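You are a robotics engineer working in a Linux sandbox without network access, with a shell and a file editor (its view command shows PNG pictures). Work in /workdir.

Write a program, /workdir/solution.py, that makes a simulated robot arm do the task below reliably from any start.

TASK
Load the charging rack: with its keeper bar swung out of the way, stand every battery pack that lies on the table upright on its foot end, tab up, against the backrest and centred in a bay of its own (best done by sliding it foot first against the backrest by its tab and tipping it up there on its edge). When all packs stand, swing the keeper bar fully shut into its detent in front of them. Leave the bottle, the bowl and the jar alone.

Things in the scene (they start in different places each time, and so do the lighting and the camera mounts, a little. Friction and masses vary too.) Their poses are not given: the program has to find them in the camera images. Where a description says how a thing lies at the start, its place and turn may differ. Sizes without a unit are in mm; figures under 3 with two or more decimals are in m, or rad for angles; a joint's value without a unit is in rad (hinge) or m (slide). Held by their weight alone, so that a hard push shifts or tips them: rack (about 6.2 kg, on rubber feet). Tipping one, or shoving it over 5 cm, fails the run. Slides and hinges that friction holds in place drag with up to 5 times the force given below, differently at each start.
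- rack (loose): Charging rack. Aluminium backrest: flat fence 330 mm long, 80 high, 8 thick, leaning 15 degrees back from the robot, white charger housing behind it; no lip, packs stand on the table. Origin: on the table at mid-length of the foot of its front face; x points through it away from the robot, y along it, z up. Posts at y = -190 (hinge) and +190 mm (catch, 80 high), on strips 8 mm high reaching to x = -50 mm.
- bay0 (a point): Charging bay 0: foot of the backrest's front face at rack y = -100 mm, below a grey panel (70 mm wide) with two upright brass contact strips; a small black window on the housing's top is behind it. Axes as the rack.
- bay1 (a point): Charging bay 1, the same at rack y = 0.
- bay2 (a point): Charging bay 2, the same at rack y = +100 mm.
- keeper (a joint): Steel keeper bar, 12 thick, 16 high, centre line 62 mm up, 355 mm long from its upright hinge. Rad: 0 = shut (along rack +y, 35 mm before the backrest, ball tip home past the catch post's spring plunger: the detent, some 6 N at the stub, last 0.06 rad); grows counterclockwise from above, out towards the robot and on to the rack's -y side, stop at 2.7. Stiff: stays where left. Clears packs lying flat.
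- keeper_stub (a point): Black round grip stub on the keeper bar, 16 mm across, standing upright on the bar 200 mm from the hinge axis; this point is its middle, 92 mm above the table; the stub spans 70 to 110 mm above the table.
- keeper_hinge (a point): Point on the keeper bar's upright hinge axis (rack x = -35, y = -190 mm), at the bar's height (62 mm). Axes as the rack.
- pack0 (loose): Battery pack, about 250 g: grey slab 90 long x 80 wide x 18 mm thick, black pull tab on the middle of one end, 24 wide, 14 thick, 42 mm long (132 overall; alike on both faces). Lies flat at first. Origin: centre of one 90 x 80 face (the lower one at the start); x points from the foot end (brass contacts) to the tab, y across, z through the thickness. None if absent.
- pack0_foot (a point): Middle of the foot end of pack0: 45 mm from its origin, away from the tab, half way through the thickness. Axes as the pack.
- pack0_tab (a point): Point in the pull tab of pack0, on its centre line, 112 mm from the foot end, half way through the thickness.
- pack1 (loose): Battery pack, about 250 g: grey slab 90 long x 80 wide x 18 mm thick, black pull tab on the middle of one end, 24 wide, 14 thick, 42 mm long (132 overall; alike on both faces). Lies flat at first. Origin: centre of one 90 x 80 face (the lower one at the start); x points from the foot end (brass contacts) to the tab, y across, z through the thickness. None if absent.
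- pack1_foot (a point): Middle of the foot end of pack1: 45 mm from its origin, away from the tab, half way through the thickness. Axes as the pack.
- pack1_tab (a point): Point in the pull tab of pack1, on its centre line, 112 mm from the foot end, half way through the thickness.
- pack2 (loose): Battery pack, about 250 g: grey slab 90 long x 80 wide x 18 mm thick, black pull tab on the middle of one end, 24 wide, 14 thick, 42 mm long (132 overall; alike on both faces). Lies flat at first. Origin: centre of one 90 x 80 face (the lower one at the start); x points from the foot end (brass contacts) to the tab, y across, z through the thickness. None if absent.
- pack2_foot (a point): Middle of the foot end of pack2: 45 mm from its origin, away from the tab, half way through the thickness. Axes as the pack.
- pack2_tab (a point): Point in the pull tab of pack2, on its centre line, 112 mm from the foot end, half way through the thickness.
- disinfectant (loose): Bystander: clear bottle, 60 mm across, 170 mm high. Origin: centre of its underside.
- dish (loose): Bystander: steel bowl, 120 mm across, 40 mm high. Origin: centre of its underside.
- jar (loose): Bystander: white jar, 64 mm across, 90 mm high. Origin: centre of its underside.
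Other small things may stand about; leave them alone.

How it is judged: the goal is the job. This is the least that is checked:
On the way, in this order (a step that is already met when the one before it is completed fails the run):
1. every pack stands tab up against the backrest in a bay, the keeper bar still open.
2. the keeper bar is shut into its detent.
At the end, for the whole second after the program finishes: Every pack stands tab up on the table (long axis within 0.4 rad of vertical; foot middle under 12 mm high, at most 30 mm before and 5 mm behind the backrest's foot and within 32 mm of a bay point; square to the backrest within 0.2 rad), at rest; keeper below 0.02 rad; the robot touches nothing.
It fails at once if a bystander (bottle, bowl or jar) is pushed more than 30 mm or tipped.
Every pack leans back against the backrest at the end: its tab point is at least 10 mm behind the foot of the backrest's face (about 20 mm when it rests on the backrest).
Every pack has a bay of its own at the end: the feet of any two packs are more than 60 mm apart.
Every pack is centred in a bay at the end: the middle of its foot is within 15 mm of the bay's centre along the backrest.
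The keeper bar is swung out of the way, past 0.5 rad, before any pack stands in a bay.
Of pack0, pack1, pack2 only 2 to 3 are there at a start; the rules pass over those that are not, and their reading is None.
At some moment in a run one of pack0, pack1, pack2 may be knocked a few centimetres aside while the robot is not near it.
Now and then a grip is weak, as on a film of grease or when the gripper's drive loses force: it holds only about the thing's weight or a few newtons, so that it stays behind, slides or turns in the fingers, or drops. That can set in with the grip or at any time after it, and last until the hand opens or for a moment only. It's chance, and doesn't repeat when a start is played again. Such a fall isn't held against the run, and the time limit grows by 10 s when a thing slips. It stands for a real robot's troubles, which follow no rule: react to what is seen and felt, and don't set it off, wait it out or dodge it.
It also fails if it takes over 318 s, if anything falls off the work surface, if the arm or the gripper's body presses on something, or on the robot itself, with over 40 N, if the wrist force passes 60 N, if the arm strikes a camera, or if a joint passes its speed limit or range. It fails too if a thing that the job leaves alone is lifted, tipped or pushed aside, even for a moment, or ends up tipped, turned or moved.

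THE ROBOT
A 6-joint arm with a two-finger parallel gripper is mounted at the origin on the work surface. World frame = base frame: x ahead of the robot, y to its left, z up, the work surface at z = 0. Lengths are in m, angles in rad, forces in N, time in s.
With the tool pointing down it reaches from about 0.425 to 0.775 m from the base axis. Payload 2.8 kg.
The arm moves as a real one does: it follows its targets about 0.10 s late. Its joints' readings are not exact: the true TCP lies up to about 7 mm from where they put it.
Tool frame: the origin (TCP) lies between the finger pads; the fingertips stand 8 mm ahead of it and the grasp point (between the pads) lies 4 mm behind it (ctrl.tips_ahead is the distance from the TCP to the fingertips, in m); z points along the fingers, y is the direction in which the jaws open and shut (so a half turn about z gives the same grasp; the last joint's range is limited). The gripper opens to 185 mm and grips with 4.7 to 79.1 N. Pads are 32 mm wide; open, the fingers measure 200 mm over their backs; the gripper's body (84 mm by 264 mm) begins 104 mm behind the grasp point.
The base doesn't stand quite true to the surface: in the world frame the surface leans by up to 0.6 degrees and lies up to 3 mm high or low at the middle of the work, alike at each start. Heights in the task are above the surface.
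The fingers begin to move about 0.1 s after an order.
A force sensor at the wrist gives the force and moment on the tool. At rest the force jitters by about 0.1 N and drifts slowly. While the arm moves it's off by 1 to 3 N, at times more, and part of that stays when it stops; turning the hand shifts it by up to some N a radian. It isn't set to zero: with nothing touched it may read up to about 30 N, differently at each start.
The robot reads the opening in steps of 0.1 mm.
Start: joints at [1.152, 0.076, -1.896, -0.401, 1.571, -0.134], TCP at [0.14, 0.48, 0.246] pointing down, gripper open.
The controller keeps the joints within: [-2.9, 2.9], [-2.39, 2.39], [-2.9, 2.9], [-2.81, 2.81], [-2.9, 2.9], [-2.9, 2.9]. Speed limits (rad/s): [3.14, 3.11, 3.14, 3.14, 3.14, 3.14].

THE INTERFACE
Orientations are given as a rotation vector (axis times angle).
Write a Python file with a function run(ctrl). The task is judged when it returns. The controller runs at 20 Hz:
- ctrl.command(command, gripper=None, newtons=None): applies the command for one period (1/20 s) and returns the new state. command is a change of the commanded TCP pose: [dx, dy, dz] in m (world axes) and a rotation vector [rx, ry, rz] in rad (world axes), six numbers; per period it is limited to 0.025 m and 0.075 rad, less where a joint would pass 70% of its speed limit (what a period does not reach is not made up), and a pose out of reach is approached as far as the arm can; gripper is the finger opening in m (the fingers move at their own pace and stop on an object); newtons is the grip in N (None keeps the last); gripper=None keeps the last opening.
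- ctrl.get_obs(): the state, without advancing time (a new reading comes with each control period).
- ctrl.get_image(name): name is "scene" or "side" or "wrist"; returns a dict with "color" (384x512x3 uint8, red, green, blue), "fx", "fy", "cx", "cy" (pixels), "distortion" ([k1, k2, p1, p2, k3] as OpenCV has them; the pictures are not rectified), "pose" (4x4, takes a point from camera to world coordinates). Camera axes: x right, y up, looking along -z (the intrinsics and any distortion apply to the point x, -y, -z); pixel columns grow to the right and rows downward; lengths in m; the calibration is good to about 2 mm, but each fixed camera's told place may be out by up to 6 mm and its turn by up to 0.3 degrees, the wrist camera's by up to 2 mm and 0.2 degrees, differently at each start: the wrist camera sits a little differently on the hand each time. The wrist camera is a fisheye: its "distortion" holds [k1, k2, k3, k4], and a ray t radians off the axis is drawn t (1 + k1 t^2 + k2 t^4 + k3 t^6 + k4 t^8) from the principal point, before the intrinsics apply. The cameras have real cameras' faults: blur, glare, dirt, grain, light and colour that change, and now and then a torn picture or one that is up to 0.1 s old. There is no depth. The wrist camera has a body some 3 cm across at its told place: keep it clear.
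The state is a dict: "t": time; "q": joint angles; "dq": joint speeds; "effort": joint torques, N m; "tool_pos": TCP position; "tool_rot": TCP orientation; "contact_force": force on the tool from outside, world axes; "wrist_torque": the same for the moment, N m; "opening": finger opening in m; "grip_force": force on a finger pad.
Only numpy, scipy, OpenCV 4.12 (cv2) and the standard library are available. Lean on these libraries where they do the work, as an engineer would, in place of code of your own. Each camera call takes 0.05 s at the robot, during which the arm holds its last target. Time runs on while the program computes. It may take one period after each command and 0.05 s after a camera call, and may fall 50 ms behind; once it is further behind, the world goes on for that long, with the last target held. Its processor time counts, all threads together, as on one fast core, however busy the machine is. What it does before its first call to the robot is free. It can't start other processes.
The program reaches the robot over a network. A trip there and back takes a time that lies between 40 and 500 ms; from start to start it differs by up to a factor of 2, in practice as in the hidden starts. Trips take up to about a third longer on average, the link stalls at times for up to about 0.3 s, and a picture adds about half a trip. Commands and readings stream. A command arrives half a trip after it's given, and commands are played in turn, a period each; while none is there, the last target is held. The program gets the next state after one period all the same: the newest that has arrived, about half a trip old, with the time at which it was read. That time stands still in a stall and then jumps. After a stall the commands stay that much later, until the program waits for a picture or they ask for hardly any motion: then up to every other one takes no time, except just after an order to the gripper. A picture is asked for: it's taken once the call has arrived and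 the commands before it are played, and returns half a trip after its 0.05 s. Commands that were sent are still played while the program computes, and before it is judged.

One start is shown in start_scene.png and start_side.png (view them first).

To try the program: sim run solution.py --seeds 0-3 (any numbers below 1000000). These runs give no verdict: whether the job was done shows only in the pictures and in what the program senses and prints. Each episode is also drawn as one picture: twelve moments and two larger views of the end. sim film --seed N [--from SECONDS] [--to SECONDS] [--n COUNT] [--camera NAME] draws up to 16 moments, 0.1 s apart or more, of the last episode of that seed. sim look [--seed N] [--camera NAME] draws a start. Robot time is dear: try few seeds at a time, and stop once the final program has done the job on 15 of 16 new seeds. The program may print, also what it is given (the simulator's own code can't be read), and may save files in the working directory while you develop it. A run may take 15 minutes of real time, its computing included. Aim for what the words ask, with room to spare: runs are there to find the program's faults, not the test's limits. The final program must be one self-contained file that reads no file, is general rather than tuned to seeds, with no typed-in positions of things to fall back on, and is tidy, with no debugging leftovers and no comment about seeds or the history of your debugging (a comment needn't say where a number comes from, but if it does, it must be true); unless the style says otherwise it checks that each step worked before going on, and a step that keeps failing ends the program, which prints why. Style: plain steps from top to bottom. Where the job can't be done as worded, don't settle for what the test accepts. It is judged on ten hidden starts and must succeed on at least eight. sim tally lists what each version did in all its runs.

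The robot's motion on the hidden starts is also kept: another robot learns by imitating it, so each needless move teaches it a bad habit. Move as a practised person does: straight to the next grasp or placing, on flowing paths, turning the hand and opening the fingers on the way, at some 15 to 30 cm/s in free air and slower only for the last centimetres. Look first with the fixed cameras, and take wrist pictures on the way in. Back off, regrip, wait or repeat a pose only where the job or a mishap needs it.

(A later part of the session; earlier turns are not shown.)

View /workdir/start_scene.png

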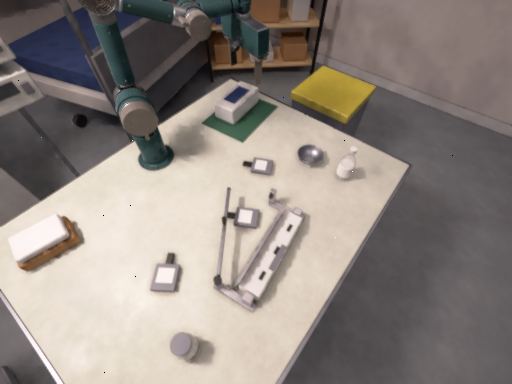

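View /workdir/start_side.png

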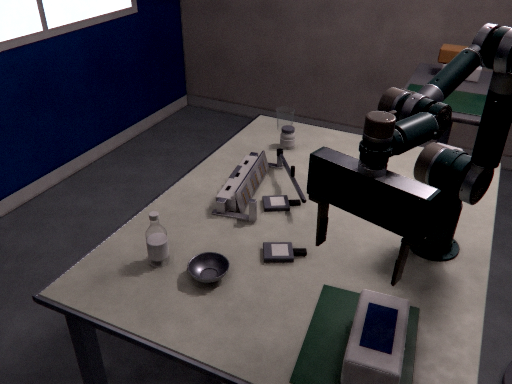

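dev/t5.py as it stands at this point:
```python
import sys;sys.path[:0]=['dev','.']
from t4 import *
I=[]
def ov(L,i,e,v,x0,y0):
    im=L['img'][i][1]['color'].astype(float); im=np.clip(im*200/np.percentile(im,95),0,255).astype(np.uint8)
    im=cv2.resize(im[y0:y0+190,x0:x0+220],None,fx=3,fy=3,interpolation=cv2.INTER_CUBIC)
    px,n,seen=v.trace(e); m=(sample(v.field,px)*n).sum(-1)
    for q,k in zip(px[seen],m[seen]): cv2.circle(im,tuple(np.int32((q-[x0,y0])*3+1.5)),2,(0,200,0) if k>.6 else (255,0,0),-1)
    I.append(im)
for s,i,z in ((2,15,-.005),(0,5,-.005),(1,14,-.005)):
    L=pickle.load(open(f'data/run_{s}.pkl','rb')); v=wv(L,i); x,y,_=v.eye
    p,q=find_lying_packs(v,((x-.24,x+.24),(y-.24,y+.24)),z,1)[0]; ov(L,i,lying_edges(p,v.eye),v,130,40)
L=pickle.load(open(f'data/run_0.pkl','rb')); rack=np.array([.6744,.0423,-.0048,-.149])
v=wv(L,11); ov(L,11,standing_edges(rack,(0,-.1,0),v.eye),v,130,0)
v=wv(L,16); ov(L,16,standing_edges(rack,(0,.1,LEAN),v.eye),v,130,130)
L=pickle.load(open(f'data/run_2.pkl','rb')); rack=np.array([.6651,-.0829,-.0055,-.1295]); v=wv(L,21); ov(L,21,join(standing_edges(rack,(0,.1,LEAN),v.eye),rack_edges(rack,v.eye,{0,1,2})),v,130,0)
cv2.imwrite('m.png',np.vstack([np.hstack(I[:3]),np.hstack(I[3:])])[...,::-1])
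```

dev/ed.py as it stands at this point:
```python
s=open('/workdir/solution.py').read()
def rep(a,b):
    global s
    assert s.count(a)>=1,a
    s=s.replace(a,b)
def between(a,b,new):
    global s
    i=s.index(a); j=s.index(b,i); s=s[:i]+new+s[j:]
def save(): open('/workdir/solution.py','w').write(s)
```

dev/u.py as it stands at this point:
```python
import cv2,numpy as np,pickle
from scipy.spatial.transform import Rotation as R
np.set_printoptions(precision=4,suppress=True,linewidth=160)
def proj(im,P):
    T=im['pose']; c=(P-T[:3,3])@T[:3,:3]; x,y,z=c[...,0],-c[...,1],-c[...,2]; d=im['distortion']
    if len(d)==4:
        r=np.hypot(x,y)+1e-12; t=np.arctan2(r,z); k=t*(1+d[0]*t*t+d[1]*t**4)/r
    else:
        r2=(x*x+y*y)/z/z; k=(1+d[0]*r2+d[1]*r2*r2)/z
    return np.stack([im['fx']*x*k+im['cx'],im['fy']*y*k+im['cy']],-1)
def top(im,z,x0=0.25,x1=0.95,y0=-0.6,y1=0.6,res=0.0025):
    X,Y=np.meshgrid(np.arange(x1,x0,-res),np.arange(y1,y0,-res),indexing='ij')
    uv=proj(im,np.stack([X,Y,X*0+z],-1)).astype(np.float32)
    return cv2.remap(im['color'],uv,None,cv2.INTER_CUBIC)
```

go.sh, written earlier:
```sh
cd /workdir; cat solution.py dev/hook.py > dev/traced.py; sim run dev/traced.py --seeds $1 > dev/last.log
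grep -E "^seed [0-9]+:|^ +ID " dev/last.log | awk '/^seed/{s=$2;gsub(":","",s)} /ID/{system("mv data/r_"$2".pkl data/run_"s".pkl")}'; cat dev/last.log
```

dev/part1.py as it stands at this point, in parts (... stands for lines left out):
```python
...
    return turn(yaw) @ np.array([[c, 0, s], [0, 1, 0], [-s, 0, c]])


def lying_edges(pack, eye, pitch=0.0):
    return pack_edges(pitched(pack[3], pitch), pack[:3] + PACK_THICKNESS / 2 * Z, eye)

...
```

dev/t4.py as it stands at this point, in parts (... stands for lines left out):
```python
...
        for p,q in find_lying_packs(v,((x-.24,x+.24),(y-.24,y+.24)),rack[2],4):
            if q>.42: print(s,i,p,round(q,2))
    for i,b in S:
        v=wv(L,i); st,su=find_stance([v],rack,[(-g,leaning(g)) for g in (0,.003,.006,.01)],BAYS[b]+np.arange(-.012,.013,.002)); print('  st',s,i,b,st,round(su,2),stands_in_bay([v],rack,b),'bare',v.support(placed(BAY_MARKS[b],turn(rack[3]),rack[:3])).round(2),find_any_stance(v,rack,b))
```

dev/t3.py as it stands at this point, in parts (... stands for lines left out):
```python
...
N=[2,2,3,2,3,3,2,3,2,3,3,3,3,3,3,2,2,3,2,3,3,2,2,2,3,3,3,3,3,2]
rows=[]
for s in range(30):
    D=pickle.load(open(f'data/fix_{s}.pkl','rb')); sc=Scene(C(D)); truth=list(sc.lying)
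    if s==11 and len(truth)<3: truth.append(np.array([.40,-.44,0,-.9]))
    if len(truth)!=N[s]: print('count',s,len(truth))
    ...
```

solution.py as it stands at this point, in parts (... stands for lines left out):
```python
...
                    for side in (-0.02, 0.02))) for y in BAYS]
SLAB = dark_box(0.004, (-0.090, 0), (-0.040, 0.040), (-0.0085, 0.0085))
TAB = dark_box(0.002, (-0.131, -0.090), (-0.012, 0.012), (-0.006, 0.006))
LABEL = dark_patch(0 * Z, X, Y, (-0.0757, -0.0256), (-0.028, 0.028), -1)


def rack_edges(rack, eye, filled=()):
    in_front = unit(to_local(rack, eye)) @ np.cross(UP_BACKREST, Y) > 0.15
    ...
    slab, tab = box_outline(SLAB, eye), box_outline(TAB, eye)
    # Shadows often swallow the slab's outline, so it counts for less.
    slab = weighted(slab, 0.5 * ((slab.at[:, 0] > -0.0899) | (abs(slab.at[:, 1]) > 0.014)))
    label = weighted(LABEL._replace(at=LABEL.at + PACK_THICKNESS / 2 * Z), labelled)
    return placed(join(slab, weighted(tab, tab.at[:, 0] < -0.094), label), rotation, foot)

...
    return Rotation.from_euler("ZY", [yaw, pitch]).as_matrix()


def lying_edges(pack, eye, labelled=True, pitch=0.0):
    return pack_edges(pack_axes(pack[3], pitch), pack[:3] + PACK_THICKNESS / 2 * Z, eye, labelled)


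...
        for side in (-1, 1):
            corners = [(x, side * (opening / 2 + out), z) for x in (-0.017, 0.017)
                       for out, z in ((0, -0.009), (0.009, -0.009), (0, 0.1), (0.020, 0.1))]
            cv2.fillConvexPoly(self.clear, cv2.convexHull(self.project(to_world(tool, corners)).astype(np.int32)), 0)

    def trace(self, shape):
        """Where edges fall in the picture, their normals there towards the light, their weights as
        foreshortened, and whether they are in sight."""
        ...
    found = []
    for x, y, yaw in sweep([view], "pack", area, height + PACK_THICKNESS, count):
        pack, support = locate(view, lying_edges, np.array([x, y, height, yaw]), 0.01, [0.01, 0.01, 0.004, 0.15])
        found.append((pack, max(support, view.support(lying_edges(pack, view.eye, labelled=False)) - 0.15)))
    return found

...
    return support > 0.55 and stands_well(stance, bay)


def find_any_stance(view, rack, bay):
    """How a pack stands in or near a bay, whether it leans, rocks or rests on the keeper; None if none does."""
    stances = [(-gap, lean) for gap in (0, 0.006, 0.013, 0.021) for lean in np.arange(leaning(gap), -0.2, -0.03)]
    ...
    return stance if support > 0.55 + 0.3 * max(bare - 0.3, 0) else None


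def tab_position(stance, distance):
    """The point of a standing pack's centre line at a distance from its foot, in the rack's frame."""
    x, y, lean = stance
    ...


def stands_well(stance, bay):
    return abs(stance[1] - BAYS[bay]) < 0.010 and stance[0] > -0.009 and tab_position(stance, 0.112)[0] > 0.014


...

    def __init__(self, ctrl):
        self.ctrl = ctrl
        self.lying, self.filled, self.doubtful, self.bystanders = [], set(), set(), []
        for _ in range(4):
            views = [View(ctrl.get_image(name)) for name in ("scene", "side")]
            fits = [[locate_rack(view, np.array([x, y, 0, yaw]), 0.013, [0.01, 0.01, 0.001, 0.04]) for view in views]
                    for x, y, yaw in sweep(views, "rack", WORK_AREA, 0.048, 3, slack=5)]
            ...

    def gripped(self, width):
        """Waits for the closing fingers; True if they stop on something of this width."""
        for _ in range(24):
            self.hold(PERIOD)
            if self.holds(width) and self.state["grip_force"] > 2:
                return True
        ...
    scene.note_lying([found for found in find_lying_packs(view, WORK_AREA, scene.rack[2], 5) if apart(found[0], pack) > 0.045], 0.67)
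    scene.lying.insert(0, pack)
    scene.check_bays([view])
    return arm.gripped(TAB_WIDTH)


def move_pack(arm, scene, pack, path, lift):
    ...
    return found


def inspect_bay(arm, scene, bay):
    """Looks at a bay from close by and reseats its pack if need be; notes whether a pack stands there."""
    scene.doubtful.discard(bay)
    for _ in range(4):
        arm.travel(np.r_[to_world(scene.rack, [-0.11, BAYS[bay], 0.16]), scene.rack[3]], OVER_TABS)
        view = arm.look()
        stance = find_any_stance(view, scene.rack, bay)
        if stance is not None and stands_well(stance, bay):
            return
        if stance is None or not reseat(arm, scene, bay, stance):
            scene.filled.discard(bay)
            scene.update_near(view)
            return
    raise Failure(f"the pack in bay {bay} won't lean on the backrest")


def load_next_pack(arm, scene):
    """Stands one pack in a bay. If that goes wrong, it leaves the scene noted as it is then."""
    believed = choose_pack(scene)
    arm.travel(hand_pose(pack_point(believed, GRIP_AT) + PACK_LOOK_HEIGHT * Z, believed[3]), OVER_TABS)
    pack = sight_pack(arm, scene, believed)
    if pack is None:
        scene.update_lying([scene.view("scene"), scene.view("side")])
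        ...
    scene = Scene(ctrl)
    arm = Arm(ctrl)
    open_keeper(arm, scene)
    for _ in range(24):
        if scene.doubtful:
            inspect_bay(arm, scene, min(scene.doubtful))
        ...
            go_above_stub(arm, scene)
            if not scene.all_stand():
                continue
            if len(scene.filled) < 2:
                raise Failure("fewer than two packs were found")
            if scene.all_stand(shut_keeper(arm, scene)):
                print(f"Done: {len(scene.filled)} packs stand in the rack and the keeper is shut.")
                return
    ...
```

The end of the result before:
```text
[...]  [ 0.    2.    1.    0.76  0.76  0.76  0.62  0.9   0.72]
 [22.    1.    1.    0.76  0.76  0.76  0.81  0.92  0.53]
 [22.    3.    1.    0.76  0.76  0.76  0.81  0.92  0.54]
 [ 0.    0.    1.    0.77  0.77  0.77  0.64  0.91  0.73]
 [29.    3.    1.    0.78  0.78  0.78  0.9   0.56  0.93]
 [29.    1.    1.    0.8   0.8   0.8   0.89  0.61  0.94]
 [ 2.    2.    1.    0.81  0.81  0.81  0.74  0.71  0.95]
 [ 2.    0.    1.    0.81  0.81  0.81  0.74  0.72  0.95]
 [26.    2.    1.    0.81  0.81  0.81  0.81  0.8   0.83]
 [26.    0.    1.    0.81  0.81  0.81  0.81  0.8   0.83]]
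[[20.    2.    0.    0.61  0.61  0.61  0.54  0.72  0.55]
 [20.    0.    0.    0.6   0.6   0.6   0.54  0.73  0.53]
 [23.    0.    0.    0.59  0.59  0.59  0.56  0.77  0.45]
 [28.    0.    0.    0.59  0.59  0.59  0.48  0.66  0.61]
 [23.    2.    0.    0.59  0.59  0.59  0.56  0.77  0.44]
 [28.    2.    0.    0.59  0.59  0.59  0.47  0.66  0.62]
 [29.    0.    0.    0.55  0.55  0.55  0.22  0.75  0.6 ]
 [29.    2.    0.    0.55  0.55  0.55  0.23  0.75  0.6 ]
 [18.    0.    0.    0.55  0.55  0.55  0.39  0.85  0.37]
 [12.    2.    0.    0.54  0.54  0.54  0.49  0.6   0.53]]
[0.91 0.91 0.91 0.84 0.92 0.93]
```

```bash
cd /workdir; cat > dev/t5.py <<'E'
import sys;sys.path[:0]=['dev','.']
from t4 import *
I=[]
def ov(L,i,e,v):
    im=L['img'][i][1]['color'].astype(float); im=np.clip(im*200/np.percentile(im,95),0,255).astype(np.uint8); im[v.clear==0,2]=255
    im=cv2.resize(im,None,fx=1.5,fy=1.5,interpolation=cv2.INTER_CUBIC)
    px,n,w,seen=v.trace(e); m=(sample(v.field,px)*n).sum(-1); k=w>0; print(v.support(e),(w*seen).sum()/w.sum())
    for q,k in zip(px[k],m[k]): cv2.circle(im,tuple(np.int32(q*1.5+.5)),1,(0,200,0) if k>.6 else (255,0,0),-1)
    I.append(im)
for s,i,p in ((1,10,[ 0.2612,-0.2377,-0.0068,2.4771]),(2,5,[0.3693,0.1187,-0.0041,2.4483]),(2,15,[0.3142,0.3612,-0.0092,-2.9921])):
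    L=pickle.load(open(f'data/run_{s}.pkl','rb')); v=wv(L,i); ov(L,i,lying_edges(np.array(p),v.eye),v)
cv2.imwrite('m.png',np.hstack(I)[...,::-1])
E
python3 dev/t5.py
```

View /workdir/m.png

```text
0.5914911399172768 0.6280986092955172
0.5576895429829216 0.6498374797149377
0.5547234269543648 0.7536351999682711
```

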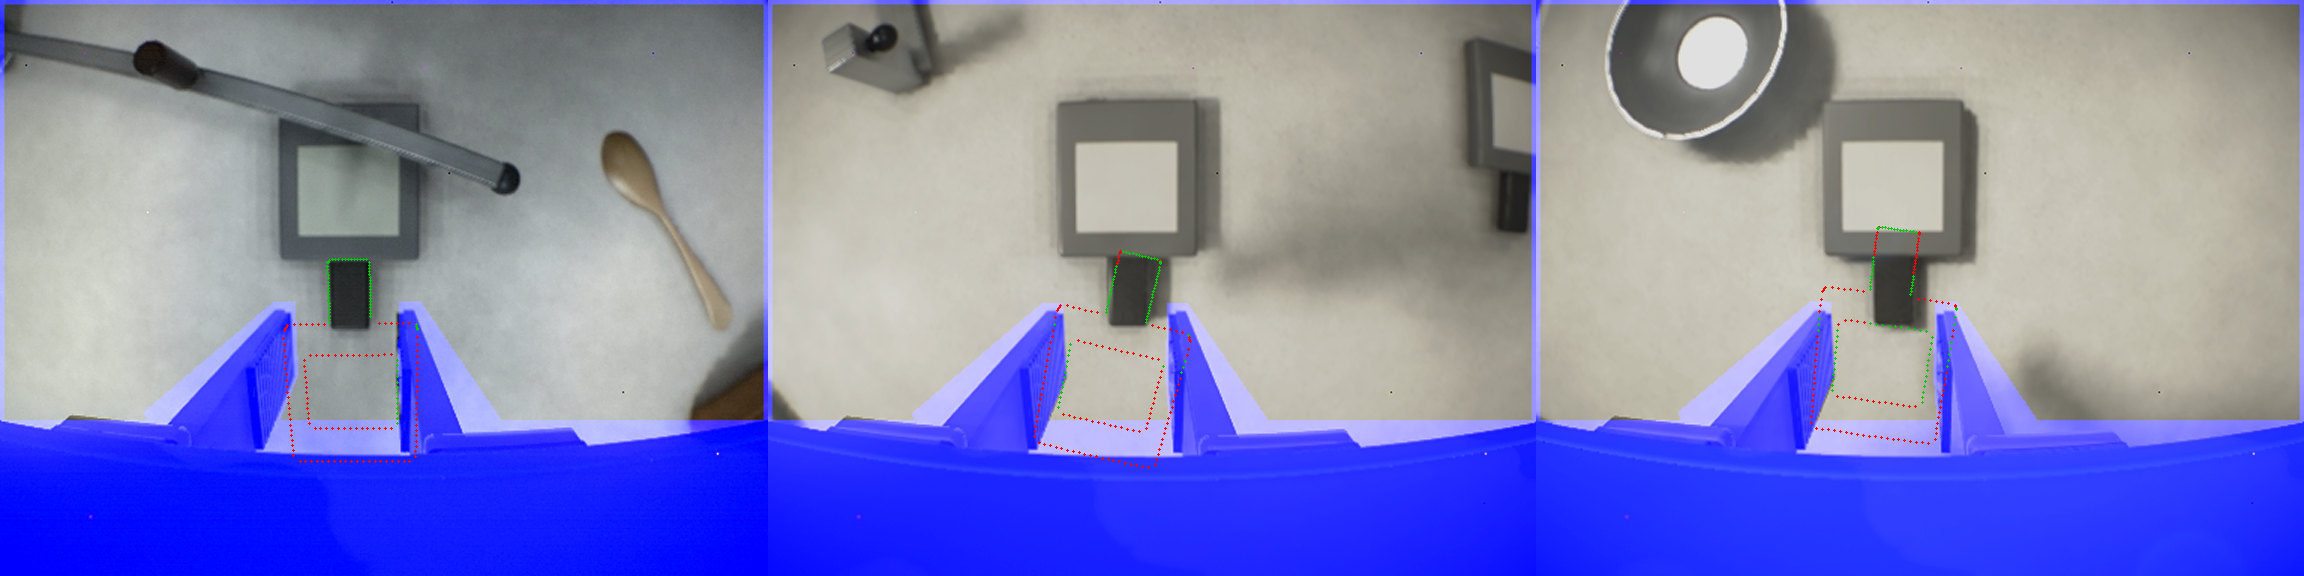

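```bash
cd /workdir; python3 - <<'E'
import sys,re; sys.path.insert(0,'dev')
from ed import rep,between,save
rep("""            cv2.fillConvexPoly(self.clear, cv2.convexHull(self.project(to_world(tool, corners)).astype(np.int32)), 0)
""","""            cv2.fillConvexPoly(self.clear, cv2.convexHull(self.project(to_world(tool, corners)).astype(np.int32)), 0)
        self.clear = cv2.erode(self.clear, np.ones((7, 7)))
""")
rep("        found.append((pack, max(support, view.support(lying_edges(pack, view.eye, labelled=False)) - 0.15)))","""        slab, tab, label = (view.support(weighted(lying_edges(pack, view.eye), PART == part)) for part in range(3))
        found.append((pack, max(min(support, max(slab, label) + 0.2), min(slab, tab) - 0.1)))""")
rep("-0.028, 0.028), -1)\n","-0.028, 0.028), -1)\nPART = np.repeat([0, 1, 2], [len(shape.at) for shape in (SLAB[0], TAB[0], LABEL)])\n")
rep("def lying_edges(pack, eye, labelled=True, pitch=0.0):","def lying_edges(pack, eye, pitch=0.0):"); rep("2 * Z, eye, labelled)","2 * Z, eye, labelled=True)")
rep("    label = weighted(LABEL","""    if unit(eye - TAB[0].at[0])[0] < -0.85:
        tab = tab._replace(weight=np.maximum(tab.weight, tab.at[:, 0] == tab.at[:, 0].min()))
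    label = weighted(LABEL""")
rep("    if unit(eye - TAB[0].at[0])[0] < -0.85:\n","    if unit(eye + 0.13 * X)[0] < -0.9:      # seen end on, the tab shows its whole end face\n")
between("def find_any_stance","def tab_position",'''def find_any_stance(views, rack, bay):
    """How a pack stands in or near a bay, whether it leans, rocks or rests on the keeper; None if none does."""
    stances = [(-gap, lean) for gap in (0, 0.006, 0.013, 0.021) for lean in np.arange(leaning(gap), -0.2, -0.03)]
    stances += [(-gap, leaning(gap)) for gap in (0.027, 0.033, 0.04, 0.048)]
    ys = BAYS[bay] + np.arange(-0.045, 0.046, 0.003)
    stance, support = find_stance(views, rack, stances, ys[abs(ys) < 0.14])
    return stance if support > 0.62 else None


''')
rep("abs(stance[1] - BAYS[bay]) < 0.010","abs(stance[1] - BAYS[bay]) < 0.011")
between("def inspect_bay","def load_next_pack",'''def inspect_bay(arm, scene, bay):
    """Looks at a bay from close by and reseats its pack if need be; notes whether a pack stands there."""
    scene.doubtful.discard(bay)
    for _ in range(4):
        arm.travel(np.r_[to_world(scene.rack, [-0.11, BAYS[bay], 0.16]), scene.rack[3]], OVER_TABS)
        far, near = scene.view("scene"), arm.look(0)
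        stance = find_any_stance([near], scene.rack, bay)
        if stance is None:
            stance = find_any_stance([near, far], scene.rack, bay)
        if stance is not None and stands_well(stance, bay):
            scene.filled.add(bay)
            return
        if stance is None or not reseat(arm, scene, bay, stance):
            scene.filled.discard(bay)
            scene.update_lying([far])
            scene.update_near(near)
            return
    raise Failure(f"the pack in bay {bay} won't lean on the backrest")


''')
rep("set(), set(), []\n","set(), set(), []\n        self.count = 2          # there are at least this many packs\n")
rep("    return arm.gripped(TAB_WIDTH)\n","""    if not arm.gripped(TAB_WIDTH):
        return False
    scene.count = max(scene.count, len(scene.filled - scene.doubtful) + 1)
    return True
""")
rep("""            if len(scene.filled) < 2:
                raise Failure("fewer than two packs were found")
            if scene.all_stand(shut""","""            if len(scene.filled) < scene.count:
                if searched:
                    raise Failure("a pack is missing")
                searched, scene.doubtful = True, set(range(len(BAYS))) - scene.filled
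            elif scene.all_stand(shut""")
rep("    for _ in range(24):\n        if scene.doubtful","    searched = False\n    for _ in range(24):\n        if scene.doubtful")
save()
s=open('dev/t4.py').read()
s=s.replace("find_any_stance(v,","find_any_stance([v],"); open('dev/t4.py','w').write(s)
E
export OMP_NUM_THREADS=1; python3 dev/t4.py;  python3 -c "
import sys;sys.path.insert(0,'dev')
from u import *
cv2.imwrite('m.png',np.hstack([top(pickle.load(open(f'data/fix_{s}.pkl','rb'))[0][1],.04,-.1,.9,-.8,.8,.002) for s in (11,24)])[...,::-1])"
```

View /workdir/m.png

```bash
cd /workdir; bash dev/go.sh 0,4,18,27 2>&1 | cut -c1-190
```

```text
0 5 [ 0.5864 -0.0103 -0.0027 -0.048 ] 0.82
0 12 [ 0.5496  0.2472 -0.0041 -0.0148] 0.88
  st 0 10 0 [-0.01   -0.0954  0.38  ] 0.74 False bare -0.18 [-0.0121 -0.1089  0.3949]
  st 0 11 0 [-0.0058 -0.1011  0.2553] 0.48 False bare 0.25 None
  st 0 11 1 [-0.0014  0.0058  0.2265] 0.33 False bare 0.48 None
  st 0 16 2 [-0.0063  0.0992  0.3288] 0.69 True bare 0.21 [-0.0063  0.0992  0.3288]
  st 0 17 2 [-0.0033  0.0979  0.2844] 0.81 True bare -0.08 [-0.0044  0.0985  0.298 ]
  st 0 17 1 [-0.0007 -0.0064  0.2311] 0.25 False bare 0.77 None
  st 0 17 0 [ 0.0016 -0.0994  0.2849] 0.29 False bare 0.37 [ 0.0005 -0.1    -0.0157]
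1 5 [ 0.5424 -0.1236 -0.0046 -0.2218] 0.9
1 5 [ 0.4337 -0.3778 -0.004  -0.6767] 0.93
1 10 [ 0.4356 -0.3766 -0.0046 -0.6798] 0.85
1 10 [ 0.2829 -0.3038 -0.0016  2.4504] 0.49
1 14 [ 0.6632 -0.1266 -0.0057  0.1305] 0.85
1 21 [ 0.6407  0.0098 -0.009   0.321 ] 0.68
1 22 [0.6428 0.0039 0.0013 0.3413] 0.73
1 22 [ 0.6379 -0.1033 -0.0081 -0.1986] 0.8
1 27 [ 0.6477 -0.0236  0.0049  0.1596] 0.74
1 27 [ 0.6407 -0.0982 -0.0049 -0.0759] 0.69
  st 1 8 1 [-0.0061 -0.0009  0.3279] 0.64 True bare 0.23 [-0.0061 -0.0009  0.3279]
  st 1 9 1 [-0.0031 -0.0011  0.2887] 0.74 True bare 0.02 [-0.0046 -0.0006  0.305 ]
  st 1 9 0 [ 0.0014 -0.1064  0.2811] 0.21 False bare 0.6 None
  st 1 9 2 [-0.0015  0.0927  0.2379] 0.21 False bare 0.27 None
  st 1 17 0 [-0.0026 -0.1005  0.3038] 0.86 True bare 0.18 [-0.013  -0.1004  0.3776]
  st 1 18 0 [-0.0031 -0.1003  0.2931] 0.64 True bare -0.03 [-0.002  -0.1001  0.2806]
  st 1 21 0 [-0.0007 -0.0924  0.2438] 0.31 False bare 0.06 None
  st 1 21 1 [-0.0013  0.0052  0.2387] 0.34 False bare -0.16 None
2 5 [ 0.5553  0.0015 -0.0058 -0.4594] 0.88
2 5 [ 0.4954 -0.2618 -0.0021 -0.439 ] 0.76
2 5 [ 0.6529  0.0075 -0.0028 -1.7973] 0.48
2 10 [ 0.4964 -0.263  -0.0043 -0.4555] 0.83
2 15 [ 0.5164  0.4054 -0.0101  0.2849] 0.72
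2 15 [ 0.3716  0.3065 -0.0065 -2.7251] 0.48
2 22 [ 0.6293 -0.1655 -0.0052 -0.3021] 0.93
  st 2 9 1 [-0.0061 -0.0033  0.3315] 0.84 True bare 0.15 [-0.0061 -0.0033  0.3315]
  st 2 14 0 [-0.0025 -0.0999  0.3081] 0.87 True bare 0.33 [-0.0128 -0.0997  0.3822]
  st 2 20 2 [-0.0062  0.0962  0.3306] 0.87 True bare 0.07 [-0.0062  0.0963  0.3305]
  st 2 21 2 [-0.0035  0.0952  0.2923] 0.75 True bare -0.02 [-0.0042  0.0952  0.3005]
  st 2 22 2 [-0.0034  0.0952  0.2933] 0.75 True bare -0.03 [-0.0041  0.0951  0.3017]
  st 2 22 1 [-0.0031 -0.001   0.2888] 0.73 True bare -0.04 [-0.0022 -0.0006  0.2795]
  st 2 22 0 [ 0.0004 -0.1102  0.2625] 0.24 False bare 0.62 None
```

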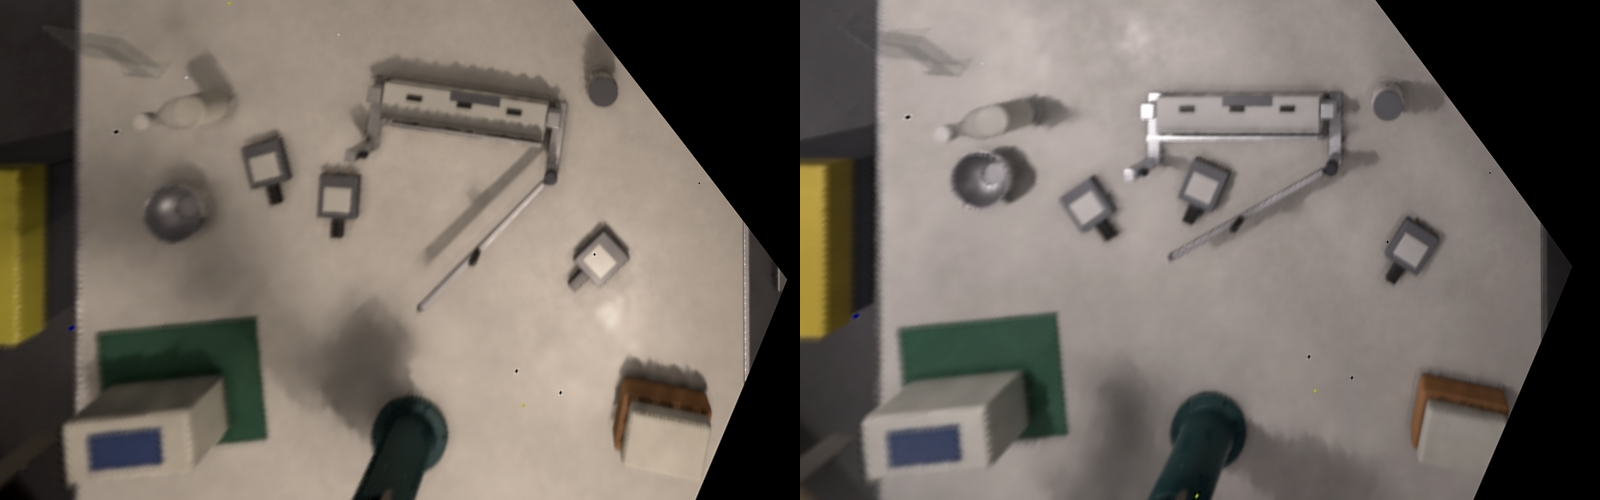

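```text
seed 0: ran (45.05 s, 2.83 s of it while the program computed)
  peaks (forces smoothed over 0.04 s; joint_speed as a share of its limit): {'wrist_N': 20.5, 'joint_speed': 0.5}
  printed:
      5.2-  5.2 i2 locate_rack (array([ 0.6746,  0.0439, -0.0044, -0.1484]), 'd', array([-0.1, -4. , -4.5, -0.3]), 0.73)
      4.7-  5.2 i2 sight_keeper 0.4247
      6.9-  8.4 i2 swing_keeper (True, 1.5, 0.015616)
     11.4- 11.4 i5 find_lying_packs [0.82, 0.4, 0.4, 0.28]
     10.9- 11.4 i5 sight_pack (array([ 0.5866, -0.0105, -0.0031, -0.0492]), array([ -5.5,   2.8,   4.9, -13. ]))
     11.4- 13.1 i6 take_tab True
     13.1- 13.1 i6 choose_move (0, 0.004)
     13.1- 14.2 i6 move_pack True
     14.6- 14.6 i7 locate_rack (array([ 0.6746,  0.0426, -0.0042, -0.1529]), 'd', array([-0. , -1.3,  0.2, -4.5]), 0.45)
     14.6- 14.6 i7 tipping_arc 0.1168
     14.2- 17.3 i7 tip_up True
     18.4- 18.4 i10 locate_rack (array([ 0.6748,  0.043 , -0.0047, -0.1508]), 'd', array([ 0.2, -0.9, -0.4, -2.4]), 0.95)
     18.4- 18.4 i10 find_stance (4, ['W'], array([-0.0028, -0.1043,  0.3017]), 'tab', 0.0219, 0.87)
     21.2- 21.2 i11 find_lying_packs [0.9, 0.33, 0.43, 0.37]
     20.8- 21.2 i11 sight_pack (array([ 0.5501,  0.247 , -0.0032, -0.0148]), array([ -5.3,   5.8,   6.2, -17.2]))
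     22.9- 22.9 i12 find_stance (4, ['F'], array([-0.0024, -0.1068,  0.2869]), 'tab', 0.0207, 0.8)
     21.2- 23.1 i12 take_tab True
     23.1- 23.1 i12 choose_move (2, 0.004)
     23.1- 24.6 i12 move_pack True
     25.1- 25.1 i13 locate_rack (array([ 0.6739,  0.0415, -0.0047, -0.1477]), 'd', array([-0.9, -1.4,  0. ,  3. ]), 0.76)
     25.1- 25.1 i13 tipping_arc 0.1174
     24.6- 27.8 i13 tip_up True
     28.9- 28.9 i15 locate_rack (array([ 0.6744,  0.0424, -0.0055, -0.1521]), 'd', array([ 0.5,  0.8, -0.8, -4.4]), 0.98)
     28.9- 28.9 i15 find_stance (4, ['W'], array([-0.0029,  0.0989,  0.3002]), 'tab', 0.0217, 0.89)
     31.6- 31.6 i17 find_stance (4, ['F', 'F'], array([-0.0026, -0.0982,  0.286 ]), 'tab', 0.0204, 1.02)
     31.6- 31.6 i17 find_stance (4, ['F', 'F'], array([-0.0036,  0.0996,  0.2985]), 'tab', 0.0207, 0.97)
     32.3- 32.3 i18 locate_rack (array([ 0.6683,  0.0408, -0.0062, -0.1516]), 'd', array([-6.1, -1.6, -0.7,  0.6]), 0.59)
     31.6- 32.3 i18 sight_keeper 1.4657
     33.9- 36.2 i18 swing_keeper (True, -0.004, 0.015743999999999998)
     38.1- 38.1 i19 locate_rack (array([ 0.6757,  0.0447, -0.0033, -0.1512]), 'd', array([7.4, 3.9, 2.9, 0.4]), 0.78)
     37.7- 38.1 i19 sight_keeper 0.066
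     38.5- 38.5 i20 locate_rack (array([ 0.6758,  0.0448, -0.0034, -0.1513]), 'd', array([ 0. ,  0. , -0. , -0.1]), 0.78)
     38.1- 38.5 i20 sight_keeper 0.066
     40.1- 41.0 i20 swing_keeper (True, -0.01, 0.015872)
     43.0- 43.0 i21 locate_rack (array([ 0.6756,  0.0445, -0.0031, -0.1516]), 'd', array([-0.2, -0.2,  0.3, -0.4]), 0.82)
     42.5- 43.0 i21 sight_keeper -0.0078
     43.4- 43.4 i23 find_stance (4, ['F', 'F', 'W'], array([-0.002 , -0.1044,  0.2842]), 'tab', 0.0208, 1.02)
     43.4- 43.4 i23 find_stance (4, ['F', 'F', 'W'], array([-0.0025,  0.1009,  0.2803]), 'tab', 0.0198, 0.82)
    Done: 2 packs stand in the rack and the keeper is shut.
    ID 534fa6db
seed 4: ran (67.22 s, 3.42 s of it while the program computed)
  peaks (forces smoothed over 0.04 s; joint_speed as a share of its limit): {'wrist_N': 25.68, 'joint_speed': 0.51}
  printed:
      5.0-  5.0 i2 locate_rack (array([ 0.6562, -0.037 , -0.0061, -0.1297]), 'd', array([ 2.5, -3.1, -6.1, -5.2]), 0.8)
      4.5-  5.0 i2 sight_keeper 0.3121
      6.7-  9.3 i2 swing_keeper (True, 2.5, 0.015743999999999998)
     12.9- 12.9 i5 find_lying_packs [0.98, 0.71, 0.46, 0.32]
     12.4- 12.9 i5 sight_pack (array([ 0.5532, -0.0965, -0.0091, -0.3527]), array([-0.1,  2.4, -4.9, -4.2]))
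     12.9- 14.7 i6 take_tab True
     14.7- 14.7 i6 choose_move (1, 0.004)
     14.7- 15.9 i6 move_pack True
     16.4- 16.4 i7 locate_rack (array([ 0.6564, -0.0375, -0.006 , -0.13  ]), 'd', array([ 0.2, -0.5,  0. , -0.3]), 0.78)
     16.4- 16.4 i7 tipping_arc 0.1172
     15.9- 19.1 i7 tip_up True
     20.4- 20.4 i10 locate_rack (array([ 0.6566, -0.0373, -0.0065, -0.1293]), 'd', array([ 0.2,  0.2, -0.4,  0.6]), 0.94)
     20.4- 20.4 i10 find_stance (4, ['W'], array([-0.0061, -0.0006,  0.3275]), 'tab', 0.0214, 0.89)
     23.2- 23.2 i11 find_lying_packs [0.97, 0.42, 0.56, 0.33]
     22.6- 23.2 i11 sight_pack (array([ 0.5882,  0.2385, -0.0101,  0.3318]), array([-0.3,  0.3, -2.5, -9.7]))
     24.8- 24.8 i12 find_stance (4, ['F'], array([-0.0052, -0.003 ,  0.3215]), 'tab', 0.0216, 0.85)
     23.2- 25.0 i12 take_tab True
     25.0- 25.0 i12 choose_move (2, 0.004)
     25.0- 26.5 i12 move_pack True
     26.9- 26.9 i13 locate_rack (array([ 0.656 , -0.0377, -0.0084, -0.1399]), 'd', array([ -0.5,  -0.3,  -1.9, -10.5]), 0.61)
     26.9- 26.9 i13 tipping_arc 0.1173
     26.5- 28.0 i13 tip_up False
    A pack slipped; taking it again.
     29.8- 29.8 i15 find_lying_packs [0.85, 0.42, 0.31, 0.42]
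     29.3- 29.8 i15 sight_pack (array([ 0.6659,  0.0618, -0.0096, -0.1363]), array([ 1.5,  1.1, -0. ,  3.2]))
     31.5- 31.5 i16 find_stance (4, ['F'], array([-0.0052, -0.0132,  0.3256]), 'tab', 0.0221, 0.83)
     29.8- 31.8 i16 take_tab True
     31.8- 31.8 i16 choose_move (2, 0.004)
     31.8- 32.9 i16 move_pack True
     33.4- 33.4 i17 locate_rack (array([ 0.6561, -0.0377, -0.0089, -0.1413]), 'd', array([ 0.1,  0. , -0.5, -1.5]), 0.56)
     33.4- 33.4 i17 tipping_arc 0.1169
     32.9- 36.1 i17 tip_up True
     37.1- 37.1 i19 locate_rack (array([ 0.6564, -0.0378, -0.0069, -0.1299]), 'd', array([ 0.3, -0.2,  2. , 11.4]), 0.98)
     37.1- 37.1 i19 find_stance (4, ['W'], array([-0.0057,  0.1009,  0.3245]), 'tab', 0.0215, 0.74)
     39.3- 39.3 i21 find_stance (82, ['W'], array([-0.0041,  0.0002,  0.3045]), 'tab', 0.0209, 0.72)
     37.1- 39.3 i21 inspect_bay None
     42.0- 42.0 i22 find_lying_packs [0.93, 0.55, 0.47, 0.46]
     41.4- 42.0 i22 sight_pack (array([ 0.4483, -0.4005, -0.0068, -0.9961]), array([ 1.8,  6. , -1.1,  9.4]))
     43.7- 43.7 i23 find_stance (4, ['F'], array([-0.0053, -0.0025,  0.3185]), 'tab', 0.0213, 0.85)
     43.7- 43.7 i23 find_stance (4, ['F'], array([-0.0051,  0.0996,  0.3142]), 'tab', 0.0209, 0.83)
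     42.0- 43.9 i23 take_tab True
     43.9- 43.9 i23 choose_move (0, 0.004)
     43.9- 45.8 i23 move_pack True
     46.3- 46.3 i24 locate_rack (array([ 0.6566, -0.0369, -0.0061, -0.1282]), 'd', array([0.2, 1. , 0.8, 1.7]), 0.73)
     46.3- 46.3 i24 tipping_arc 0.1174
     45.8- 49.0 i24 tip_up True
     50.0- 50.0 i26 locate_rack (array([ 0.6566, -0.0368, -0.0061, -0.1306]), 'd', array([-0. ,  0.1, -0. , -2.4]), 0.96)
     50.0- 50.0 i26 find_stance (4, ['W'], array([-0.0061, -0.1004,  0.3295]), 'tab', 0.0216, 0.9)
     52.6- 52.6 i28 find_stance (4, ['F', 'F'], array([-0.005 , -0.0985,  0.3187]), 'tab', 0.0216, 1.08)
     52.6- 52.6 i28 find_stance (4, ['F', 'F'], array([-0.0054, -0.0001,  0.3199]), 'tab', 0.0213, 0.94)
     52.6- 52.6 i28 find_stance (4, ['F', 'F'], array([-0.0057,  0.1014,  0.3178]), 'tab', 0.0208, 0.89)
     53.2- 53.2 i29 locate_rack (array([ 0.6446, -0.052 , -0.0062, -0.1306]), 'd', array([-12. , -15.2,  -0. ,   0. ]), 0.08)
     52.6- 53.2 i29 sight_keeper 2.4899
     54.9- 58.1 i29 swing_keeper (True, -0.004, 0.015743999999999998)
     60.1- 60.1 i30 locate_rack (array([ 0.6576, -0.0376, -0.0087, -0.1261]), 'd', array([ 1. , -0.8, -2.6,  4.5]), 0.97)
     59.7- 60.1 i30 sight_keeper 0.0289
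     60.6- 60.6 i31 locate_rack (array([ 0.6579, -0.0376, -0.0095, -0.1253]), 'd', array([ 0.3,  0. , -0.8,  0.8]), 0.97)
     60.1- 60.6 i31 sight_keeper 0.0297
     62.2- 63.0 i31 swing_keeper (True, -0.01, 0.015872)
     65.0- 65.0 i32 locate_rack (array([ 0.6576, -0.0371, -0.0082, -0.1291]), 'd', array([-0.3,  0.5,  1.2, -3.8]), 0.97)
     64.5- 65.0 i32 sight_keeper 0.0002
     65.6- 65.6 i34 find_stance (4, ['F', 'F', 'W'], array([-0.0033, -0.0996,  0.2936]), 'tab', 0.0205, 1.06)
     65.6- 65.6 i34 find_stance (4, ['F', 'F', 'W'], array([-0.0033,  0.0004,  0.2948]), 'tab', 0.0207, 1.06)
     65.6- 65.6 i34 find_stance (4, ['F', 'F', 'W'], array([-0.0059,  0.1028,  0.3093]), 'tab', 0.0196, 0.59)
    Done: 3 packs stand in the rack and the keeper is shut.
    ID 80f0b960
seed 18: ran (73.57 s, 4.02 s of it while the program computed)
  peaks (forces smoothed over 0.04 s; joint_speed as a share of its limit): {'wrist_N': 19.62, 'joint_speed': 0.5}
  printed:
      5.2-  5.2 i2 locate_rack (array([ 0.6631,  0.0658, -0.0052, -0.1325]), 'd', array([-7.3, -4.9, -5.2, -2.3]), 0.68)
      4.6-  5.2 i2 sight_keeper 0.7379
      6.8-  8.1 i2 swing_keeper (True, 1.5, 0.015616)
     11.2- 11.2 i5 find_lying_packs [0.9, 0.34, 0.11, 0.35]
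     10.7- 11.2 i5 sight_pack (array([ 0.5991,  0.0263, -0.0061,  0.0618]), array([-4. ,  3.1,  2.5, -6.8]))
     11.2- 12.8 i6 take_tab True
     12.8- 12.8 i6 choose_move (1, 0.004)
     12.8- 14.0 i6 move_pack True
     14.5- 14.5 i7 locate_rack (array([ 0.6626,  0.0643, -0.0034, -0.1323]), 'd', array([-0.5, -1.5,  1.7,  0.2]), 0.71)
     14.5- 14.5 i7 tipping_arc 0.1158
     14.0- 17.2 i7 tip_up True
     18.0- 18.0 i9 locate_rack (array([ 0.6629,  0.0653, -0.0041, -0.1339]), 'd', array([ 0.3,  1. , -0.7, -1.6]), 0.94)
     18.0- 18.0 i9 find_stance (4, ['W'], array([-0.0059,  0.0025,  0.3259]), 'tab', 0.0214, 0.85)
     21.1- 21.1 i10 find_lying_packs [0.88, 0.42, 0.43, 0.29]
     20.7- 21.1 i10 sight_pack (array([ 0.4134, -0.4255, -0.0024, -1.4993]), array([-0.1,  2.8,  0.8,  6.2]))
     22.7- 22.7 i11 find_stance (4, ['F'], array([-0.0049,  0.0007,  0.3247]), 'tab', 0.0223, 0.89)
     21.1- 22.8 i11 take_tab True
     22.8- 22.8 i11 choose_move (0, 0.1)
     22.8- 25.8 i11 move_pack True
     26.2- 26.2 i12 locate_rack (array([ 0.6628,  0.065 , -0.0032, -0.1301]), 'd', array([-0.1, -0.3,  1. ,  3.8]), 0.56)
     26.2- 26.2 i12 tipping_arc 0.1172
     25.8- 28.9 i12 tip_up True
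     29.7- 29.7 i14 locate_rack (array([ 0.6634,  0.0659, -0.0042, -0.1343]), 'd', array([ 0.5,  0.9, -1. , -4.2]), 0.95)
     29.7- 29.7 i14 find_stance (4, ['W'], array([-0.0099, -0.094 ,  0.3738]), 'tab', 0.0226, 0.8)
     31.6- 31.6 i16 find_stance (82, ['W'], array([-0.0135, -0.1046,  0.3987]), 'tab', 0.0217, 0.56)
     31.6- 31.6 i16 find_stance (82, ['W', 'F'], array([-0.0052, -0.1047,  0.3245]), 'tab', 0.022, 0.88)
     29.7- 31.6 i16 inspect_bay None
     33.6- 33.6 i18 find_stance (4, ['F', 'F'], array([-0.0031, -0.1001,  0.3061]), 'tab', 0.0221, 0.99)
     33.6- 33.6 i18 find_stance (4, ['F', 'F'], array([-0.0054,  0.0018,  0.3233]), 'tab', 0.0217, 0.95)
     34.3- 34.3 i19 locate_rack (array([ 0.6567,  0.0611, -0.0052, -0.1355]), 'd', array([-6.7, -4.7, -1. , -1.2]), 0.26)
     33.6- 34.3 i19 sight_keeper 1.494
     35.9- 38.2 i19 swing_keeper (True, -0.004, 0.015872)
     40.2- 40.2 i20 locate_rack (array([ 0.6637,  0.0662, -0.0039, -0.1268]), 'd', array([0.4, 0.3, 0.3, 7.5]), 0.85)
     39.7- 40.2 i20 sight_keeper 0.0191
     40.6- 40.6 i21 locate_rack (array([ 0.6639,  0.0662, -0.0037, -0.1253]), 'd', array([ 0.1, -0. ,  0.1,  1.6]), 0.85)
     40.2- 40.6 i21 sight_keeper 0.0191
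     42.1- 42.8 i21 swing_keeper (True, -0.01, 0.015872)
     44.8- 44.8 i22 locate_rack (array([ 0.6631,  0.0658, -0.0039, -0.1204]), 'd', array([-0.8, -0.3, -0.2,  4.8]), 0.83)
     44.3- 44.8 i22 sight_keeper -0.0065
     45.2- 45.2 i24 find_stance (4, ['F', 'F', 'W'], array([-0.0101, -0.1042,  0.3603]), 'tab', 0.021, 0.98)
     45.2- 45.2 i24 find_stance (4, ['F', 'F', 'W'], array([-0.0096,  0.0029,  0.358 ]), 'tab', 0.0212, 1.03)
     47.6- 47.6 i26 find_stance (82, ['W'], array([-0.0136, -0.1048,  0.3854]), 'tab', 0.0202, 0.67)
     47.6- 52.2 i26 reseat True
     54.0- 54.0 i28 find_stance (82, ['W'], array([-0.0143, -0.1007,  0.3982]), 'tab', 0.0209, 0.72)
     54.0- 58.8 i28 reseat True
     60.7- 60.7 i30 find_stance (82, ['W'], array([-0.0279, -0.1008,  0.5394]), 'tab', 0.0219, 0.78)
     60.7- 65.3 i30 reseat True
     67.3- 67.3 i32 find_stance (82, ['W'], array([-0.0283, -0.1002,  0.5416]), 'tab', 0.0217, 0.68)
     67.3- 72.1 i32 reseat True
    Stopped: the pack in bay 0 won't lean on the backrest.
    ID 02c42690
seed 27: ran (59.79 s, 2.25 s of it while the program computed)
  peaks (forces smoothed over 0.04 s; joint_speed as a share of its limit): {'wrist_N': 15.78, 'joint_speed': 0.47}
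  printed:
      4.7-  4.7 i2 locate_rack (array([ 0.6804,  0.0027, -0.0068, -0.0578]), 'd', array([-4.3, -4.9, -6.7, -4.3]), 0.85)
      4.2-  4.7 i2 sight_keeper 0.8921
      6.4-  7.6 i2 swing_keeper (True, 1.5, 0.015616)
     11.2- 11.2 i5 find_lying_packs [0.73, 0.42, 0.6, 0.29]
     10.7- 11.2 i5 sight_pack (array([ 0.5125,  0.012 , -0.0077, -0.5675]), array([-2.8,  2.5, -2.1, -6.4]))
     11.2- 12.9 i6 take_tab True
     12.9- 12.9 i6 choose_move (1, 0.004)
     12.9- 14.4 i6 move_pack True
     14.9- 14.9 i7 locate_rack (array([ 0.6815,  0.002 , -0.0053, -0.0589]), 'd', array([ 1.1, -0.8,  1.5, -1.2]), 0.79)
     14.9- 14.9 i7 tipping_arc 0.1168
     14.4- 17.6 i7 tip_up True
     19.1- 19.1 i10 locate_rack (array([ 0.6814,  0.002 , -0.0057, -0.0585]), 'd', array([-0.1, -0. , -0.4,  0.4]), 0.98)
     19.1- 19.1 i10 find_stance (4, ['W'], array([-0.0059, -0.0012,  0.3302]), 'tab', 0.0219, 0.91)
     22.5- 22.5 i11 find_lying_packs [0.81, 0.45, 0.44, 0.32]
     22.0- 22.5 i11 sight_pack (array([ 0.445 ,  0.424 , -0.0076,  0.6101]), array([ 2. , -3.3, -1.4, -1. ]))
     24.2- 24.2 i12 find_stance (4, ['F'], array([ 0.0009, -0.0136,  0.2659]), 'tab', 0.0217, 0.78)
     22.5- 24.3 i12 take_tab True
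     24.3- 24.3 i12 choose_move (2, 0.004)
     24.3- 26.7 i12 move_pack True
     27.2- 27.2 i13 locate_rack (array([ 0.6815,  0.0014, -0.0052, -0.0569]), 'd', array([ 0.1, -0.5,  0.5,  1.6]), 0.75)
     27.2- 27.2 i13 tipping_arc 0.117
     26.7- 29.9 i13 tip_up True
     31.2- 31.2 i16 locate_rack (array([ 0.6813,  0.0018, -0.0054, -0.0578]), 'd', array([-0.1,  0.3, -0.2, -0.9]), 0.99)
     31.2- 31.2 i16 find_stance (4, ['W'], array([-0.0058,  0.0998,  0.3312]), 'tab', 0.0221, 0.92)
     33.5- 33.5 i18 find_stance (82, ['W'], array([-0.0211, -0.0011,  0.3721]), 'tab', 0.0112, 0.65)
     33.5- 37.9 i18 reseat True
     40.1- 40.1 i20 find_stance (82, ['W'], array([-0.0208, -0.0011,  0.4817]), 'tab', 0.0232, 0.68)
     40.1- 44.8 i20 reseat True
     46.8- 46.8 i22 find_stance (82, ['W'], array([-0.0223, -0.0011,  0.4963]), 'tab', 0.0231, 0.73)
     46.8- 51.5 i22 reseat True
     53.6- 53.6 i24 find_stance (82, ['W'], array([-0.0209, -0.0012,  0.4803]), 'tab', 0.0228, 0.73)
     53.6- 58.3 i24 reseat True
    Stopped: the pack in bay 1 won't lean on the backrest.
    ID 6637b62a
seed 0 drawn, picture: /workdir/pics/film_43_0.png
seed 4 drawn, picture: /workdir/pics/film_43_4.png
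seed 18 drawn, picture: /workdir/pics/film_43_18.png
seed 27 drawn, picture: /workdir/pics/film_43_27.png
4 run
```

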